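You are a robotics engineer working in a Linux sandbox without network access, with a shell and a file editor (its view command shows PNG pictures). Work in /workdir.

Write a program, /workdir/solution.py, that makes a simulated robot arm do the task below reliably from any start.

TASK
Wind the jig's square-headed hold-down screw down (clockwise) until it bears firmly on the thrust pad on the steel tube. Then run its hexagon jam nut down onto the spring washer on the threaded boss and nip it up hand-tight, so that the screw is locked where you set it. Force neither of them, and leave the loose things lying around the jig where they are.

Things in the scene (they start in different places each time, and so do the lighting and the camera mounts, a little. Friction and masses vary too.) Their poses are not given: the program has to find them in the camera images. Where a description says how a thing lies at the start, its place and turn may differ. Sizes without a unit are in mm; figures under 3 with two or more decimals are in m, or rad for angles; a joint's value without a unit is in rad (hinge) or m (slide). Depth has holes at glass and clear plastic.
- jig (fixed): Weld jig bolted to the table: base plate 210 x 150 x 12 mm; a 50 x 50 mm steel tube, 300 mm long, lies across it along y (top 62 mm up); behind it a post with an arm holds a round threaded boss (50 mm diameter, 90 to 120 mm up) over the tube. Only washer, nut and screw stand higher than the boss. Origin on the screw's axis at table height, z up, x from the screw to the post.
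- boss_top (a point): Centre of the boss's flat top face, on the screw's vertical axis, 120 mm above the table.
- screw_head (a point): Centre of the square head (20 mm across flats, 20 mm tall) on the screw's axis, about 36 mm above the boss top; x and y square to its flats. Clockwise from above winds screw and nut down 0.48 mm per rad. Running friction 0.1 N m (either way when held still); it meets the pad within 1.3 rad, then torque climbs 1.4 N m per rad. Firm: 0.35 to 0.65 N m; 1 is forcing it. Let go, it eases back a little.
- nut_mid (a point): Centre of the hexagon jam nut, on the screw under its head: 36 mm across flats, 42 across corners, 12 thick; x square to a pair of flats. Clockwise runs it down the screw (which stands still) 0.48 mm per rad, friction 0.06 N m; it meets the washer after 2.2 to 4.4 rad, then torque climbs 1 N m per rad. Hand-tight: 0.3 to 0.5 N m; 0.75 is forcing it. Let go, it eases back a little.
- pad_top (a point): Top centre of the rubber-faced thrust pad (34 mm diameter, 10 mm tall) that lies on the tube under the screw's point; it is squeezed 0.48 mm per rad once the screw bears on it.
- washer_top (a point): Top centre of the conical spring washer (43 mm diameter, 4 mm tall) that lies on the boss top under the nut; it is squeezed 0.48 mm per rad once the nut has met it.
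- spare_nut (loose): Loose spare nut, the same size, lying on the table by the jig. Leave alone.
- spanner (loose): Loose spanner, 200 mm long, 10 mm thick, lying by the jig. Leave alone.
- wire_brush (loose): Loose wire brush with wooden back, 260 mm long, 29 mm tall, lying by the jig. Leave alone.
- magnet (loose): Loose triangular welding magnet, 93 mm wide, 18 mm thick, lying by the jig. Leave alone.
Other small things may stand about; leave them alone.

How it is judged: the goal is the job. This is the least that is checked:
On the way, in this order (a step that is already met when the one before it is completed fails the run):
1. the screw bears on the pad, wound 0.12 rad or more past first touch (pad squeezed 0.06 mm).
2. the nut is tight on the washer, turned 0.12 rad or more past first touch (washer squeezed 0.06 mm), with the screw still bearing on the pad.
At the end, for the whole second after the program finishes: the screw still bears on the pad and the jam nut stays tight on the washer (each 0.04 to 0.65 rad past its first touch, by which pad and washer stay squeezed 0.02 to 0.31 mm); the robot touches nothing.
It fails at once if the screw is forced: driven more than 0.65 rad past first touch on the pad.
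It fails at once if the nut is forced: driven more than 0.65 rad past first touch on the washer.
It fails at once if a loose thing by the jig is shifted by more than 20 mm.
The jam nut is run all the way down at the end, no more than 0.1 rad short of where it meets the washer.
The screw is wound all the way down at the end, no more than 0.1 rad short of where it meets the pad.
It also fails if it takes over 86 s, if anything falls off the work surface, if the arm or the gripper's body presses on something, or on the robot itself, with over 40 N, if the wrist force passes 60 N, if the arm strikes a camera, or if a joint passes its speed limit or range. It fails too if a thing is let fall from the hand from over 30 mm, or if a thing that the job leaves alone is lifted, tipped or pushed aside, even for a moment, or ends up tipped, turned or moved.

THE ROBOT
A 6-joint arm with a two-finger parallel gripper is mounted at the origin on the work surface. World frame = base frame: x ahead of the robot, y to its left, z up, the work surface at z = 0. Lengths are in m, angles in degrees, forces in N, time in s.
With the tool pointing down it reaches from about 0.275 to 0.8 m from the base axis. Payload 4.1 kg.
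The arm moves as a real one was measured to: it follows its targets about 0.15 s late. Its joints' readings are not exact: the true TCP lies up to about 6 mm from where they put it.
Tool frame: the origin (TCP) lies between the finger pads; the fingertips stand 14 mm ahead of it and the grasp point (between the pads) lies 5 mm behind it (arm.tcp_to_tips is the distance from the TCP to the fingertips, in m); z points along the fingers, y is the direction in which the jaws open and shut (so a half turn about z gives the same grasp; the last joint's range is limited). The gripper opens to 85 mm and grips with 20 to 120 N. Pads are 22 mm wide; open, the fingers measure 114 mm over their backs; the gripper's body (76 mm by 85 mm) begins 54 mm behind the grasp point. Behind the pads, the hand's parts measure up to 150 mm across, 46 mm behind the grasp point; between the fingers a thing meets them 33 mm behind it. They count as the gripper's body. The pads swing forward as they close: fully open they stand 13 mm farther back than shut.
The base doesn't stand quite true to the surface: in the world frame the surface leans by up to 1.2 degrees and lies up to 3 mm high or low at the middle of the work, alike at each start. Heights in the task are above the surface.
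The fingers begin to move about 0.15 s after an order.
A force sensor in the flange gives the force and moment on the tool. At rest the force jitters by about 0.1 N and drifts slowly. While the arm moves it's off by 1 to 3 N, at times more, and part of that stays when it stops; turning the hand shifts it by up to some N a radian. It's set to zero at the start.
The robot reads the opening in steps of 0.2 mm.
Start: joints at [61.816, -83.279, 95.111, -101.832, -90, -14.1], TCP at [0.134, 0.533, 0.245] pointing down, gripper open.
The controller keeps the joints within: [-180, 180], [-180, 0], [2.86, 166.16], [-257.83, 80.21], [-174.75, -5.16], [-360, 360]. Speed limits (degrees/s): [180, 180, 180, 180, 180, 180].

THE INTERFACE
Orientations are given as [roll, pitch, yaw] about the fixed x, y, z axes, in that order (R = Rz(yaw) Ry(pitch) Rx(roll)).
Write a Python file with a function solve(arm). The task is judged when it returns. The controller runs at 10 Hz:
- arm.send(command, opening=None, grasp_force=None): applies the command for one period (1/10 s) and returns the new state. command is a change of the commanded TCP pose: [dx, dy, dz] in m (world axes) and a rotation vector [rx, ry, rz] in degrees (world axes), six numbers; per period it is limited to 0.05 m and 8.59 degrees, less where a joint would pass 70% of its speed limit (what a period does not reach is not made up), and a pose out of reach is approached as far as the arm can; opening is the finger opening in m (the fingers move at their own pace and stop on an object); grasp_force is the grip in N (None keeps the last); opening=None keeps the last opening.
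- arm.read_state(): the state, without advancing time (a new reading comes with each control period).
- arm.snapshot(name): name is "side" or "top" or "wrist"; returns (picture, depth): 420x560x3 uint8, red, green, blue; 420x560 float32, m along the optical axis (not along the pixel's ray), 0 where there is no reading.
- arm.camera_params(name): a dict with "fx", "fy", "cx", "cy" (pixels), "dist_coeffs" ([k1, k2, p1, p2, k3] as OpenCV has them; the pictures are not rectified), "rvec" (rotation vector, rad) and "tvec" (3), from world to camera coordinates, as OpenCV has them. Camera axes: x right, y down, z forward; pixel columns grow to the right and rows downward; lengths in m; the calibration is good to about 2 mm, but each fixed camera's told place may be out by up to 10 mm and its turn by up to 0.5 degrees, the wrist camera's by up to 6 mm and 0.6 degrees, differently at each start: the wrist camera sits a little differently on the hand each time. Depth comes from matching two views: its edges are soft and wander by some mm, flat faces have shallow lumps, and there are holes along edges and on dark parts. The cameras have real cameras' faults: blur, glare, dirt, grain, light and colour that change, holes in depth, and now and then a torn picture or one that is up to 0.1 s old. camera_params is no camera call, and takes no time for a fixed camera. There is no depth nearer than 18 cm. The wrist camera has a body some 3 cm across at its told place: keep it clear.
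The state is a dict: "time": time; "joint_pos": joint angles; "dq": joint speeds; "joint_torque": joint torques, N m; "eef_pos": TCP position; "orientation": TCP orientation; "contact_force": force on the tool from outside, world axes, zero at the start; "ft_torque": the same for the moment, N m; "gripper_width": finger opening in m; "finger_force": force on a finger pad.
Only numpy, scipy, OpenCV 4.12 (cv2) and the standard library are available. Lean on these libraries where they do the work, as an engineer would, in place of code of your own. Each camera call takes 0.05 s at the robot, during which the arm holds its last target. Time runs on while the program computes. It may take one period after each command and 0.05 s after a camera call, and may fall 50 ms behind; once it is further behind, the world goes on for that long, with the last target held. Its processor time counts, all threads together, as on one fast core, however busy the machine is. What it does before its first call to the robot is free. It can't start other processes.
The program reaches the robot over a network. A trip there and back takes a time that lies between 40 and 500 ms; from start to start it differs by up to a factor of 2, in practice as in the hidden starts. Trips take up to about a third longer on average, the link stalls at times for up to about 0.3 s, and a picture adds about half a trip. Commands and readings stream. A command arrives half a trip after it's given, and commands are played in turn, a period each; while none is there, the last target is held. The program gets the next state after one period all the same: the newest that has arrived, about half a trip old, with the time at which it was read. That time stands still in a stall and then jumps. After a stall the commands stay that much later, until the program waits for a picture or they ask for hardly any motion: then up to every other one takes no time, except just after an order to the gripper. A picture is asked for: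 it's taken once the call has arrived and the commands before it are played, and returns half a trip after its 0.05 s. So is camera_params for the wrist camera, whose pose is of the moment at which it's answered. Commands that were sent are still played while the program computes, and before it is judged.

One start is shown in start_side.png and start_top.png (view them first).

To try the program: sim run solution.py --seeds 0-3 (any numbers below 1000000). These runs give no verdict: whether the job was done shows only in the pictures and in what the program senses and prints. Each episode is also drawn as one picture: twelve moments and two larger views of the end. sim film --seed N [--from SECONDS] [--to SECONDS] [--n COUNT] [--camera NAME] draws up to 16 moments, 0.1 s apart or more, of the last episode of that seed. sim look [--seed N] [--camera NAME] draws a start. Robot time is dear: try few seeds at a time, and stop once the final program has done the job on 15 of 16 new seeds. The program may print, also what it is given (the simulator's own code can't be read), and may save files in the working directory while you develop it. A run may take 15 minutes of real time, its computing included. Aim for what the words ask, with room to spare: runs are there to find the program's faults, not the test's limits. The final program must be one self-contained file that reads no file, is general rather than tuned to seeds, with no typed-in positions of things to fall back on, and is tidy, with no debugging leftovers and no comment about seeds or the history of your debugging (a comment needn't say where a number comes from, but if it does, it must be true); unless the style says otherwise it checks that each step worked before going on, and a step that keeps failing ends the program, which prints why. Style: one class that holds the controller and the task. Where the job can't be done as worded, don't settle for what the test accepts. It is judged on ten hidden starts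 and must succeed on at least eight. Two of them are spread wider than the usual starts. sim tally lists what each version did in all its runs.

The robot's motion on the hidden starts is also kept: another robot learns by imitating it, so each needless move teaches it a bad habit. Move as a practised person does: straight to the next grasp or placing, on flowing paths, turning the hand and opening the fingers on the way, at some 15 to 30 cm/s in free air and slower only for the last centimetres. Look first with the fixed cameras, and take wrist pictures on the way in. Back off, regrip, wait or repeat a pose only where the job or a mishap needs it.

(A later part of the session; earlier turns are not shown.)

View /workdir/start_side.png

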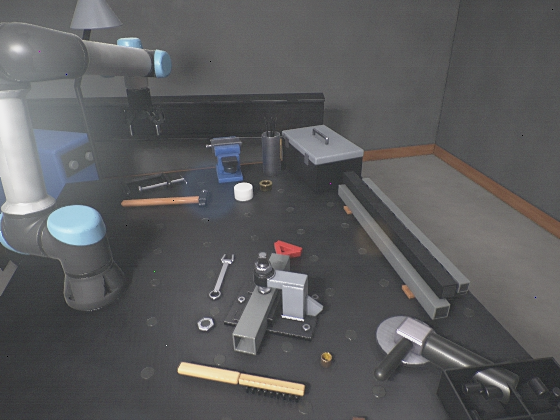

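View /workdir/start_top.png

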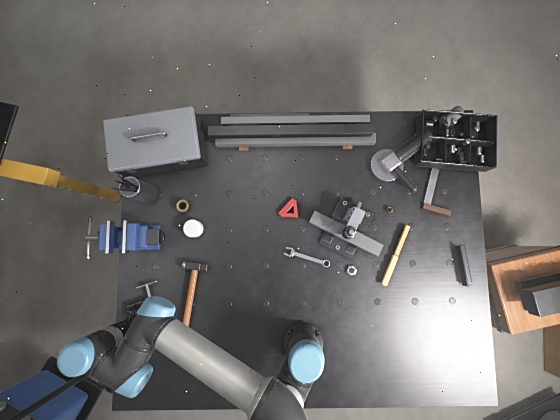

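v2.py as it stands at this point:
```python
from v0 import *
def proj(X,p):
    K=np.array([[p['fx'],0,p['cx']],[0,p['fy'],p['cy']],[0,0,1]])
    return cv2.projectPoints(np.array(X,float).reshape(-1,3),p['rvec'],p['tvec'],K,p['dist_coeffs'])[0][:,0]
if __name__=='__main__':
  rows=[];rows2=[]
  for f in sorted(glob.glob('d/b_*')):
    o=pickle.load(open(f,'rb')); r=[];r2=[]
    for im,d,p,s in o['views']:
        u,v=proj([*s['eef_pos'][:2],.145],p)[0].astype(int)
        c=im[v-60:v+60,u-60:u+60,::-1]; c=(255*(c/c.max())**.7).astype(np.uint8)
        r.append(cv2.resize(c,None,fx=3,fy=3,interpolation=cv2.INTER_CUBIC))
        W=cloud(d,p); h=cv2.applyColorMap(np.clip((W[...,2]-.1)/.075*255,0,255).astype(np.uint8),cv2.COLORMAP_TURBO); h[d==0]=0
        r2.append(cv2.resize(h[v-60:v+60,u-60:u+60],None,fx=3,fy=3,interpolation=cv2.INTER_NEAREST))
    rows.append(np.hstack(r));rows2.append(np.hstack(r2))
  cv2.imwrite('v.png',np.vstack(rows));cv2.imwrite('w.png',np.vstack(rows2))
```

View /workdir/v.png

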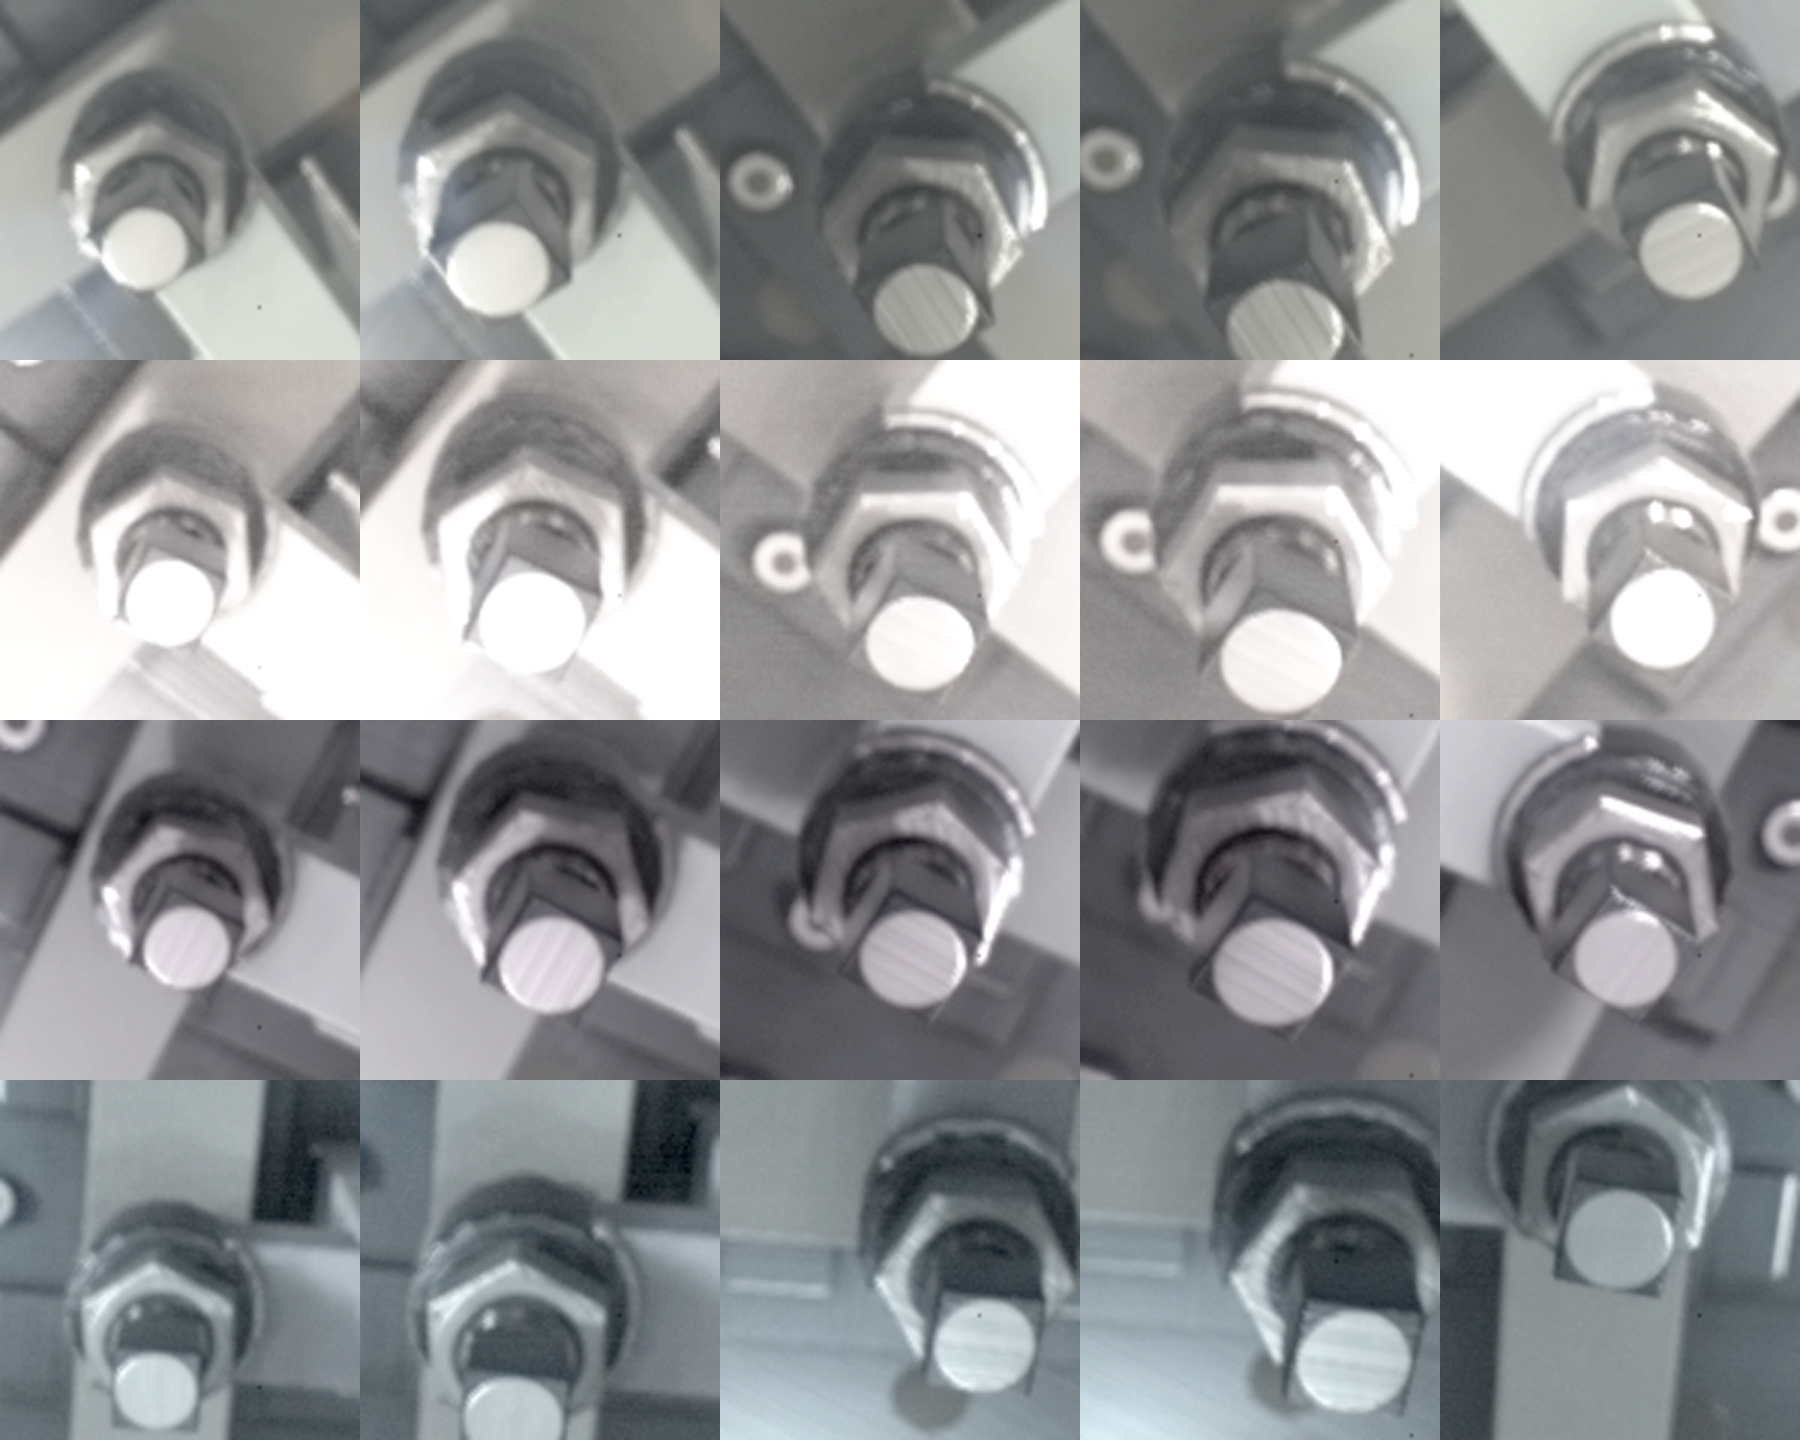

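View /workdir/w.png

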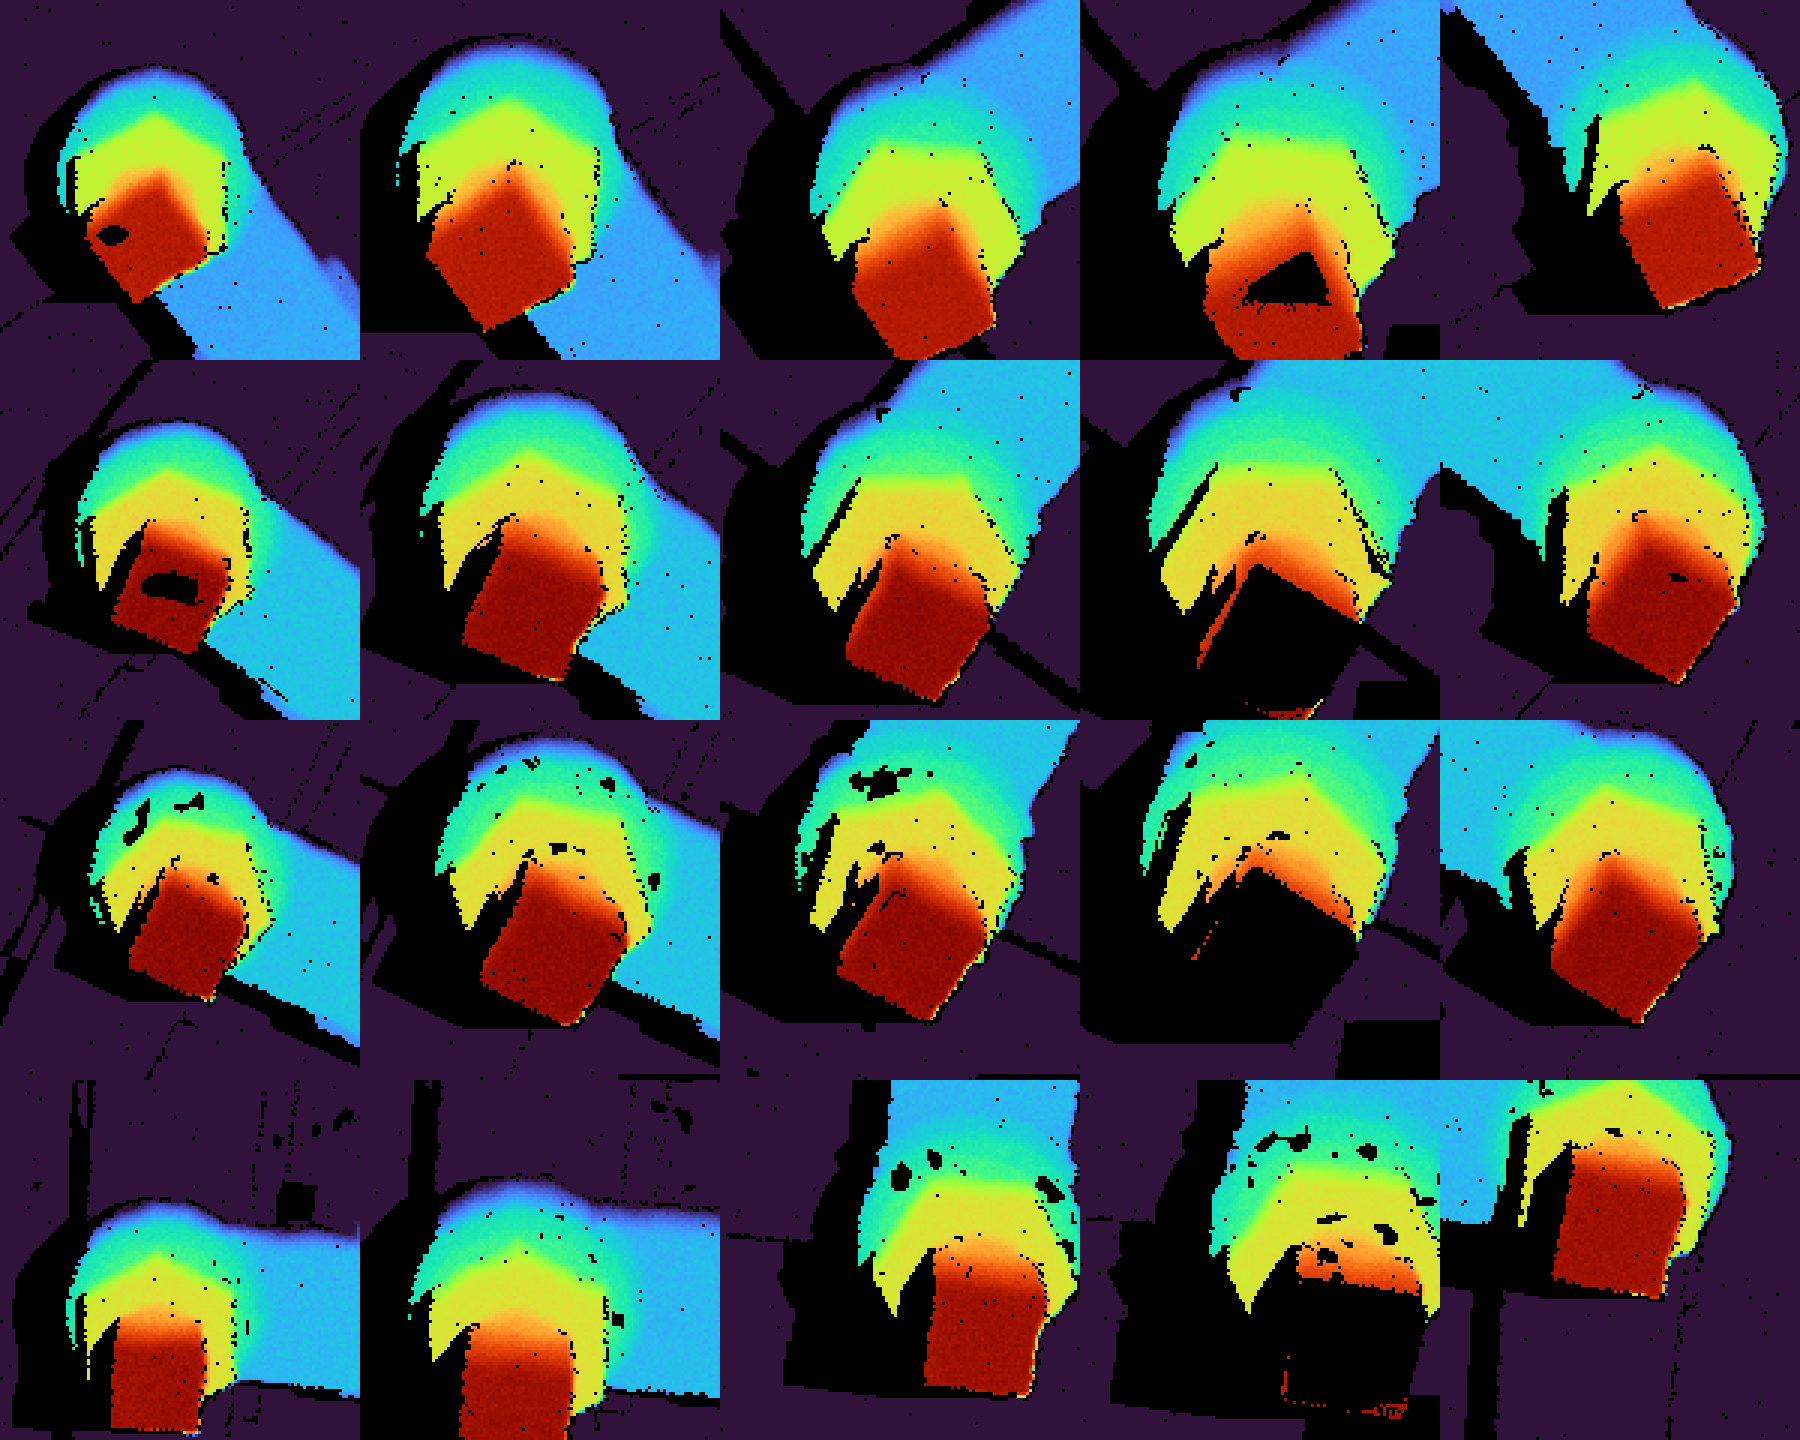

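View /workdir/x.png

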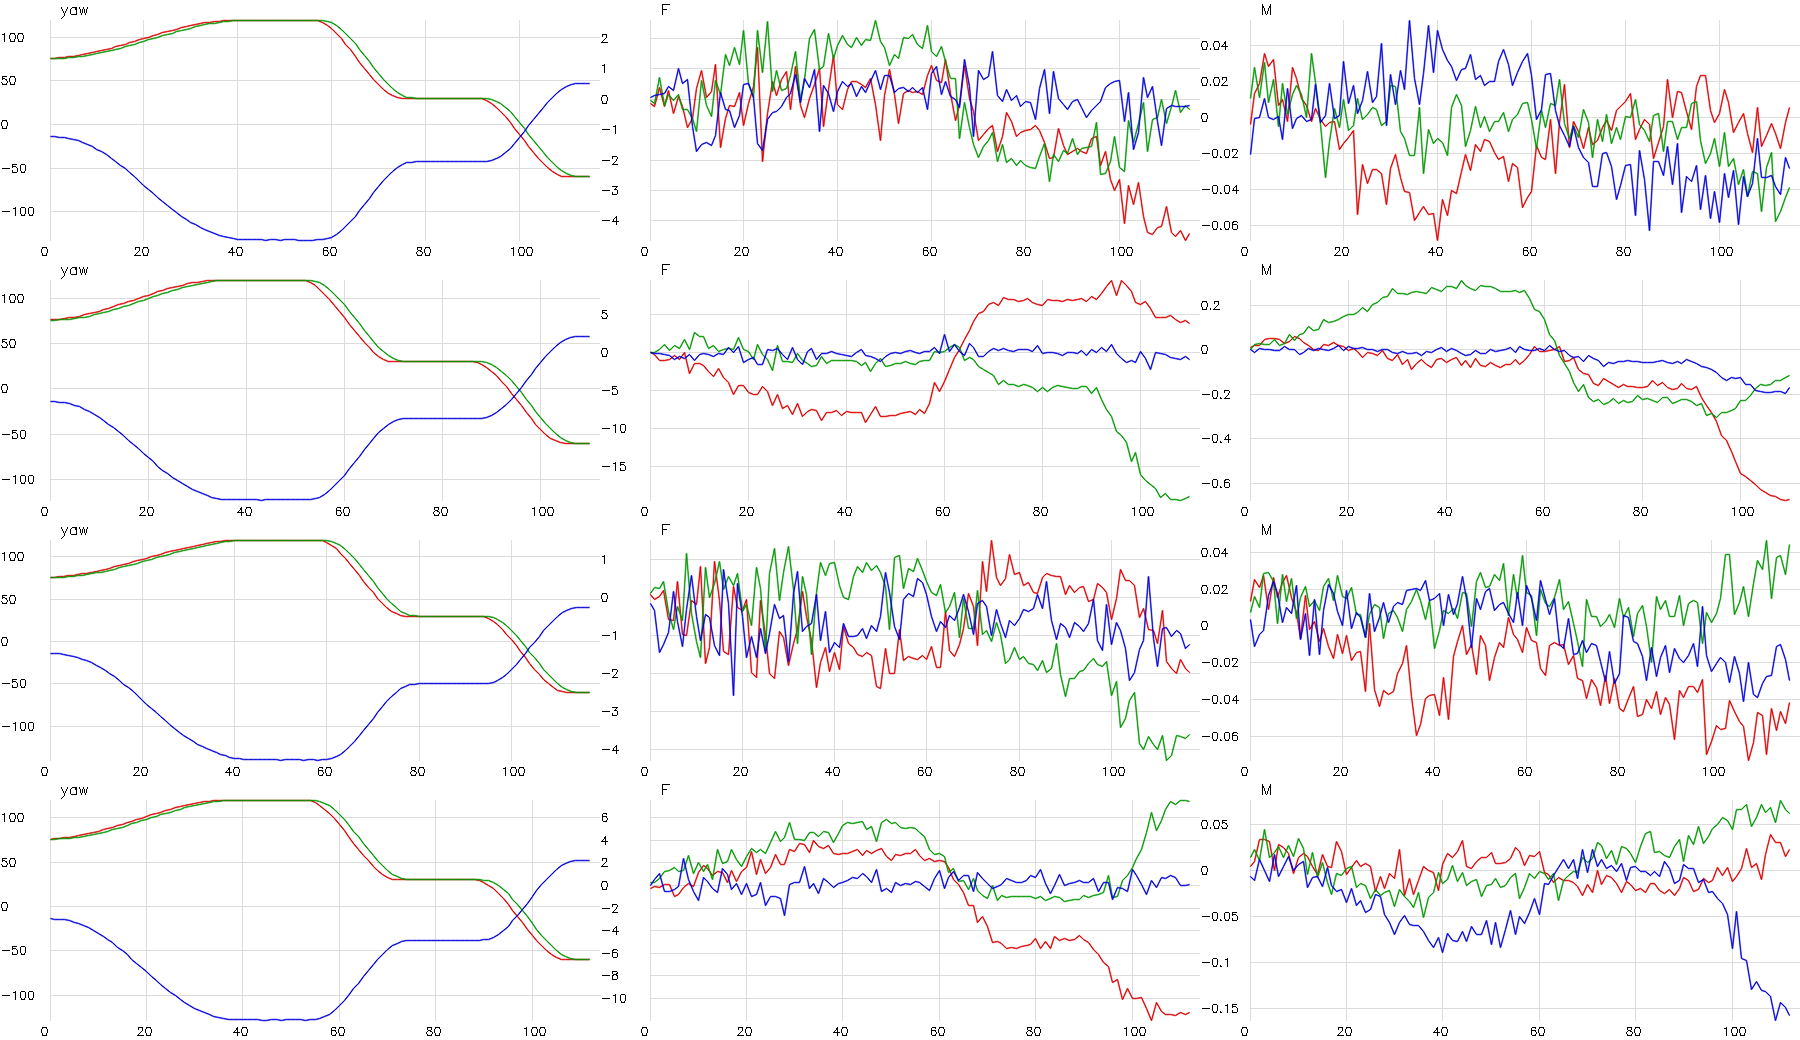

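```bash
cd /workdir; cat > v4.py <<'E'
from v2 import *
rows=[]
for f in sorted(glob.glob('d/b_*')):
    o=pickle.load(open(f,'rb')); r=[]
    for i in (1,2,4):
        im,d,p,s=o['views'][i]
        c=im[...,::-1]; c=(255*(c/255)**.6).astype(np.uint8)
        r+=[cv2.resize(c[270:400,110:200],None,fx=3.3,fy=3.3,interpolation=cv2.INTER_CUBIC),cv2.resize(c[270:400,375:465],None,fx=3.3,fy=3.3,interpolation=cv2.INTER_CUBIC)]
    rows.append(np.hstack(r))
cv2.imwrite('v.png',np.vstack(rows))
im,d,p,s=o['views'][2]
cv2.imwrite('w.png',np.hstack([im,cv2.applyColorMap((d*500).clip(0,255).astype(np.uint8),cv2.COLORMAP_TURBO)]))
E
python3 v4.py
```

View /workdir/v.png

View /workdir/w.png

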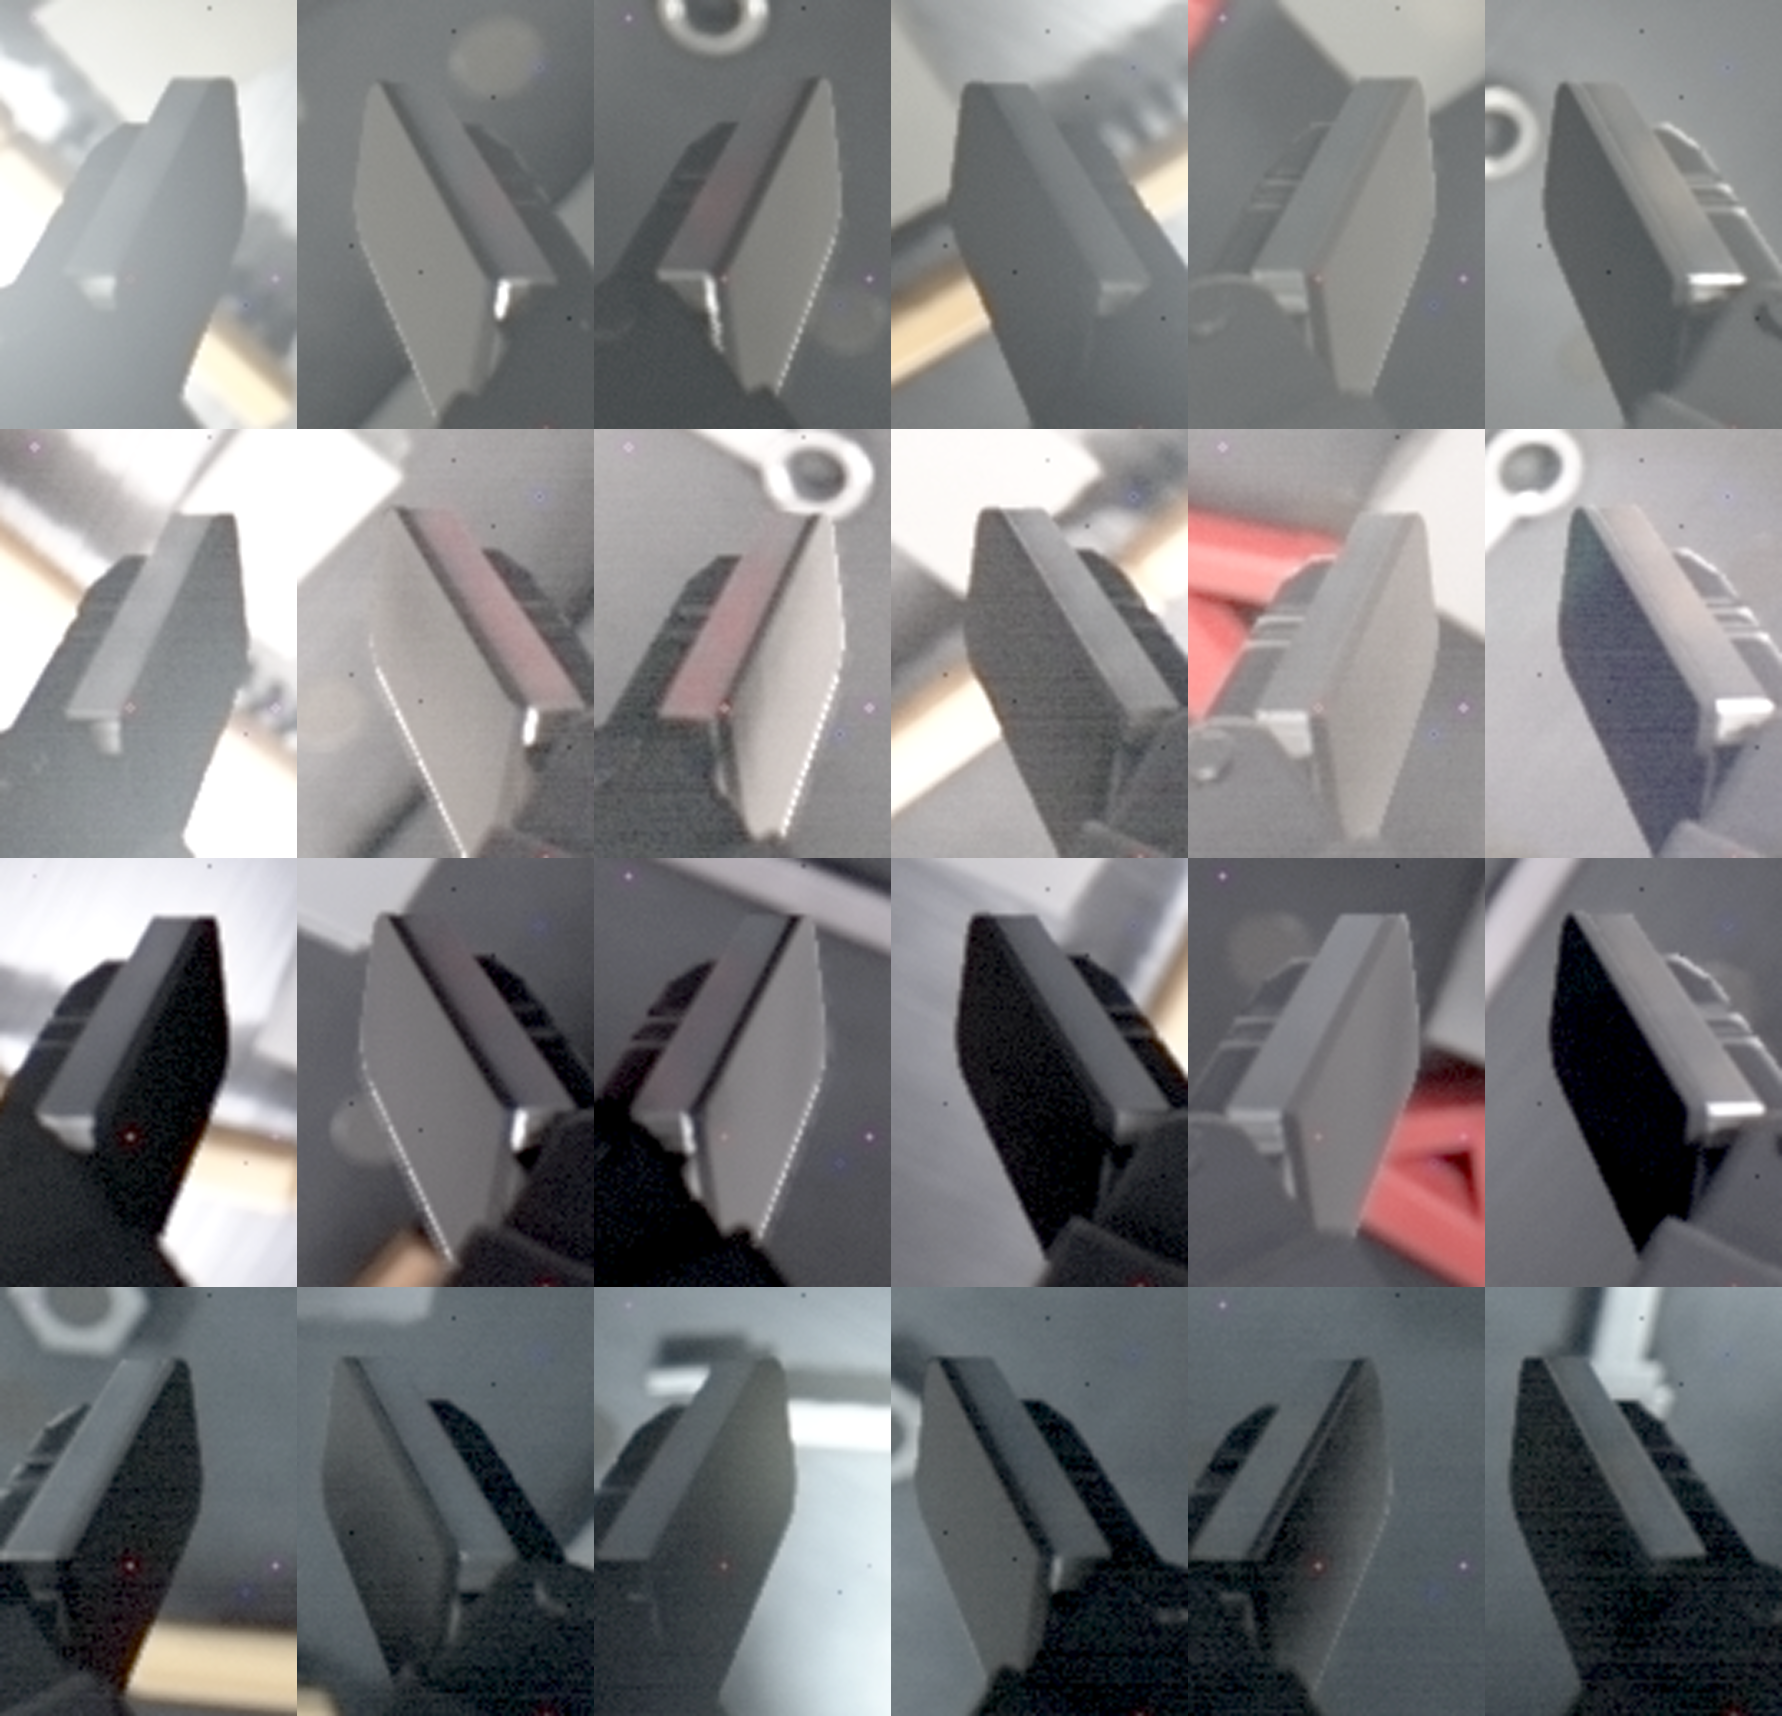

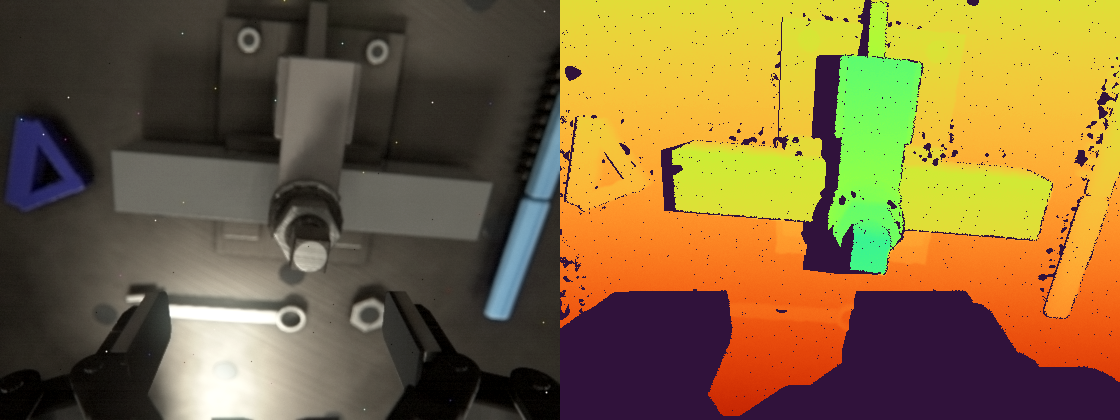

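```bash
cd /workdir; cat > v5.py <<'E'
from v2 import *
from scipy import ndimage, optimize
import time
def Kof(p): return np.array([[p['fx'],0,p['cx']],[0,p['fy'],p['cy']],[0,0,1]])
def mount(p,s):
    R=Rot.from_rotvec(p['rvec']).as_matrix(); c=-R.T@p['tvec']; Rt=Rot.from_euler('xyz',s['orientation'],degrees=True).as_matrix()
    return Rt.T@R.T, Rt.T@(c-s['eef_pos'])
def pad_edges(a=.011,y0=.0427,th=.0075,z0=.001,L=.0375):
    y1=y0+th; z1=z0-L
    E=[((.8*a,y0,z0),(-.8*a,y0,z0),14),((-a,y0,z0-.003),(-a,y0,z0-.028),14),((a,y0+.001,z0),(a,y1-.0005,z0),8),((a,y1,z0-.001),(a,y1,z1+.002),14)]
    P=[];T=[];G=[]
    for sg in (1,-1):
        for p,q,n in E:
            p=np.array(p)*[1,sg,1]; q=np.array(q)*[1,sg,1]
            P.append(np.linspace(p,q,n)); T.append(np.tile((q-p)/np.linalg.norm(q-p),(n,1))); G+= [len(P)-1]*n
    return np.vstack(P),np.vstack(T),np.array(G)
def calib(im,p,Rm,cm,**kw):
    P,T,G=pad_edges(**kw)
    g=np.sqrt(cv2.medianBlur(im,3).astype(np.float32).mean(2)+4)
    k1,k2=p['dist_coeffs'][:2]
    def pr(P,sh):
        X=(P[None]-cm-sh[:,None])@Rm; n=X[...,:2]/X[...,2:]; r=(n*n).sum(-1,keepdims=True)
        return n*(1+k1*r+k2*r*r)*[p['fx'],p['fy']]+[p['cx'],p['cy']]
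    z=np.zeros((1,3)); t=(pr(P+T*1e-3,z)-pr(P,z))[0]; t/=np.linalg.norm(t,axis=1,keepdims=True)
    best=np.zeros(3)
    for sig,step,n in ((1.4,.001,8),(.8,.0003,5)):
        b=cv2.GaussianBlur(g,(0,0),sig); gr=np.dstack([cv2.Sobel(b,cv2.CV_32F,1,0),cv2.Sobel(b,cv2.CV_32F,0,1)])*sig/8
        sh=best+np.mgrid[-n:n+1,-n:n+1,-n:n+1].reshape(3,-1).T*step
        uv=pr(P,sh).astype(np.float32); v=cv2.remap(gr,uv,None,cv2.INTER_LINEAR)
        across=np.abs(v[...,0]*t[:,1]-v[...,1]*t[:,0]); along=np.abs((v*t).sum(-1))
        sc=np.sqrt(np.maximum(across-along,0)).mean(1) 
        best=sh[sc.argmax()]
        if sig>1: other=sc[np.linalg.norm(sh-best,axis=1)>.0035].max()/sc.max()
    return best,sc.max(),other,pr(P,best[None])[0]
def polyfit(xy,inside,n,half,c0,free=True):
    def sd(q):
        a=q[2]+np.arange(n)*2*np.pi/n
        return ((xy-q[:2])@np.array([np.cos(a),np.sin(a)])).max(1)-q[3]
    f=lambda q: 1/(1+np.exp(np.clip(sd(q)/.5,-30,30)))-inside
    th=np.arange(12)/12*2*np.pi/n
    t0=min(th,key=lambda t:(f([*c0,t,half])**2).sum())
    r=optimize.least_squares(lambda q:np.r_[f(q),(q[3]-half)*2],[*c0,t0,half],x_scale=[1,1,.1,1],ftol=1e-4)
    return r.x,(r.fun**2).sum()
def fine(d,p,Rc,c,guess):
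    v,u=np.mgrid[:420,:560]; X=Rc.T@(guess-c); u0,v0=(Kof(p)@X/X[2])[:2]
    k=(d>0)&(np.hypot(u-u0,v-v0)<100)
    n=cv2.undistortPoints(np.c_[u[k],v[k]].astype(np.float32)[:,None],Kof(p),p['dist_coeffs'])[:,0]
    ray=np.c_[n,np.ones(len(n))]@Rc.T; W=c+ray*d[k][:,None]; z=W[:,2]
    near=np.linalg.norm(W[:,:2]-guess[:2],axis=1)<.04
    top=np.sort(z[near])[-100]; top=np.median(z[near&(abs(z-top)<.003)])
    k=near&(abs(z-top)<.0025); c0=W[k,:2].mean(0)*1e3
    at=lambda h:(c[:2]+ray[:,:2]*((h-c[2])/ray[:,2])[:,None])*1e3
    xy=at(top); k=np.linalg.norm(xy-c0,axis=1)<19
    q,e=polyfit(xy[k],z[k]>top-.0025,4,10,c0)
    r=np.linalg.norm(W[:,:2]*1e3-q[:2],axis=1)
    nt=np.median(z[(r>13)&(r<17)&(abs(z-top+.028)<.005)])
    xy=at(nt); r=np.linalg.norm(xy-q[:2],axis=1); k=(r<26)&(r>12)&(z<nt+.002)
    h,e2=polyfit(xy[k],z[k]>nt-.002,6,18,q[:2])
    return top,nt,q,h,e,e2
if __name__=='__main__':
  np.set_printoptions(precision=2,suppress=True,linewidth=200)
  rows=[]
  for f in sorted(glob.glob('d/b_*')):
    o=pickle.load(open(f,'rb')); r=[]; print(f)
    Rm,cm=mount(o['w0'],o['s0'])
    for i,(im,d,p,s) in enumerate(o['views']):
        t=time.time(); sh,sc,ot,uv=calib(im,p,Rm,cm); t1=time.time()
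        Rt=Rot.from_euler('xyz',s['orientation'],degrees=True).as_matrix()
        if i!=3:
            top,nt,q,h,e,e2=fine(d,p,Rt@Rm,s['eef_pos']+Rt@(cm+sh),np.r_[s['eef_pos'][:2],.155])
            print(sh*1e3,'%.2f %.2f'%(sc,ot),'z %.1f %.1f'%(top*1e3,nt*1e3),q[[0,1,3]],'%.1f'%(np.degrees(q[2])%90),h[[0,1,3]],'%.1f'%(np.degrees(h[2])%60),'%.0f %.0f'%(e,e2),'t %.2f %.2f'%(t1-t,time.time()-t1))
        c=cv2.resize((255*(im[...,::-1]/255)**.6).astype(np.uint8),None,fx=3,fy=3,interpolation=cv2.INTER_CUBIC)
        for x in uv: cv2.circle(c,tuple((x*3+1).round().astype(int)),1,(0,0,255),-1)
        if i in(1,2,4): r+=[c[810:1200,330:600],c[810:1200,1125:1395]]
    rows.append(np.hstack(r))
  cv2.imwrite('v.png',np.vstack(rows))
E
OMP_NUM_THREADS=1 python3 v5.py
```

View /workdir/v.png

```text
d/b_4835.pkl
[ 5.7 -1.   0.7] 0.41 0.84 z 168.8 140.7 [547.15   7.74   9.8 ] 65.7 [547.65   7.76  17.87] 28.7 37 44 t 0.43 0.09
[ 6.3 -1.3  0.3] 0.53 0.71 z 169.3 141.1 [546.19   8.15  10.25] 64.2 [547.08   8.22  17.96] 29.0 39 44 t 0.26 0.10
[ 5.4 -1.7 -0.2] 0.50 0.83 z 169.9 141.9 [548.17   7.19  10.1 ] 58.6 [548.36   6.74  17.94] 26.8 44 46 t 0.24 0.07
[ 6.  -1.6  0.4] 0.57 0.83 z 169.2 141.3 [548.53   4.74   9.85] 56.5 [548.35   5.1   17.98] 21.8 44 42 t 0.25 0.07
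d/b_6063.pkl
[ 4.  -2.3  3.1] 0.47 0.93 z 170.0 142.6 [546.03 110.4   10.05] 6.1 [546.67 110.27  17.87] 34.8 27 35 t 0.12 0.07
[ 4.4 -2.7  4.6] 0.63 0.95 z 168.4 141.0 [545.56 111.5    9.97] 6.6 [546.51 110.65  17.87] 33.8 60 47 t 0.15 0.05
[ 4.4 -3.   2.6] 0.69 0.87 z 170.4 143.3 [548.59 112.3    9.85] 0.6 [548.78 112.32  17.74] 31.5 48 44 t 0.13 0.04
[ 4.1 -2.7  2.7] 0.54 0.80 z 170.2 143.2 [549.08 109.75   9.89] 86.3 [549.55 110.23  18.03] 24.9 51 39 t 0.14 0.06
d/b_6777.pkl
[ 1.  -0.7  4.4] 0.75 0.97 z 168.9 140.6 [534.71 -48.97   9.86] 3.0 [535.1  -49.59  17.53] 47.2 40 36 t 0.12 0.05
[ 1.  -0.7  4.1] 0.84 0.94 z 169.0 140.9 [535.01 -48.44  10.04] 2.7 [535.41 -49.13  17.81] 47.5 48 46 t 0.12 0.05
[ 1. -1.  4.] 0.78 0.81 z 169.1 141.2 [537.51 -48.24   9.79] 87.7 [537.56 -48.45  17.89] 43.1 48 49 t 0.15 0.05
[ 1. -1.  4.] 0.63 0.81 z 169.1 141.2 [537.9  -51.43   9.87] 83.8 [538.47 -51.1   17.57] 41.0 53 55 t 0.15 0.07
d/b_8541.pkl
[3.3 3.3 3. ] 0.59 0.85 z 169.0 140.9 [539.11  44.4   10.1 ] 28.9 [539.91  43.69  17.86] 31.2 23 35 t 0.15 0.06
[3.6 3.3 2.7] 0.62 0.86 z 169.4 141.2 [538.56  45.51  10.03] 26.6 [539.52  44.83  17.92] 29.5 39 47 t 0.27 0.06
[3.7 3.3 2.7] 0.62 0.87 z 169.2 141.3 [541.33  46.22  10.09] 21.5 [541.96  45.1   17.74] 28.2 38 50 t 0.13 0.06
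[4.  3.3 2.3] 0.56 0.93 z 169.5 141.8 [542.51  42.71  10.03] 18.4 [542.45  42.83  17.86] 21.7 42 50 t 0.14 0.06
```

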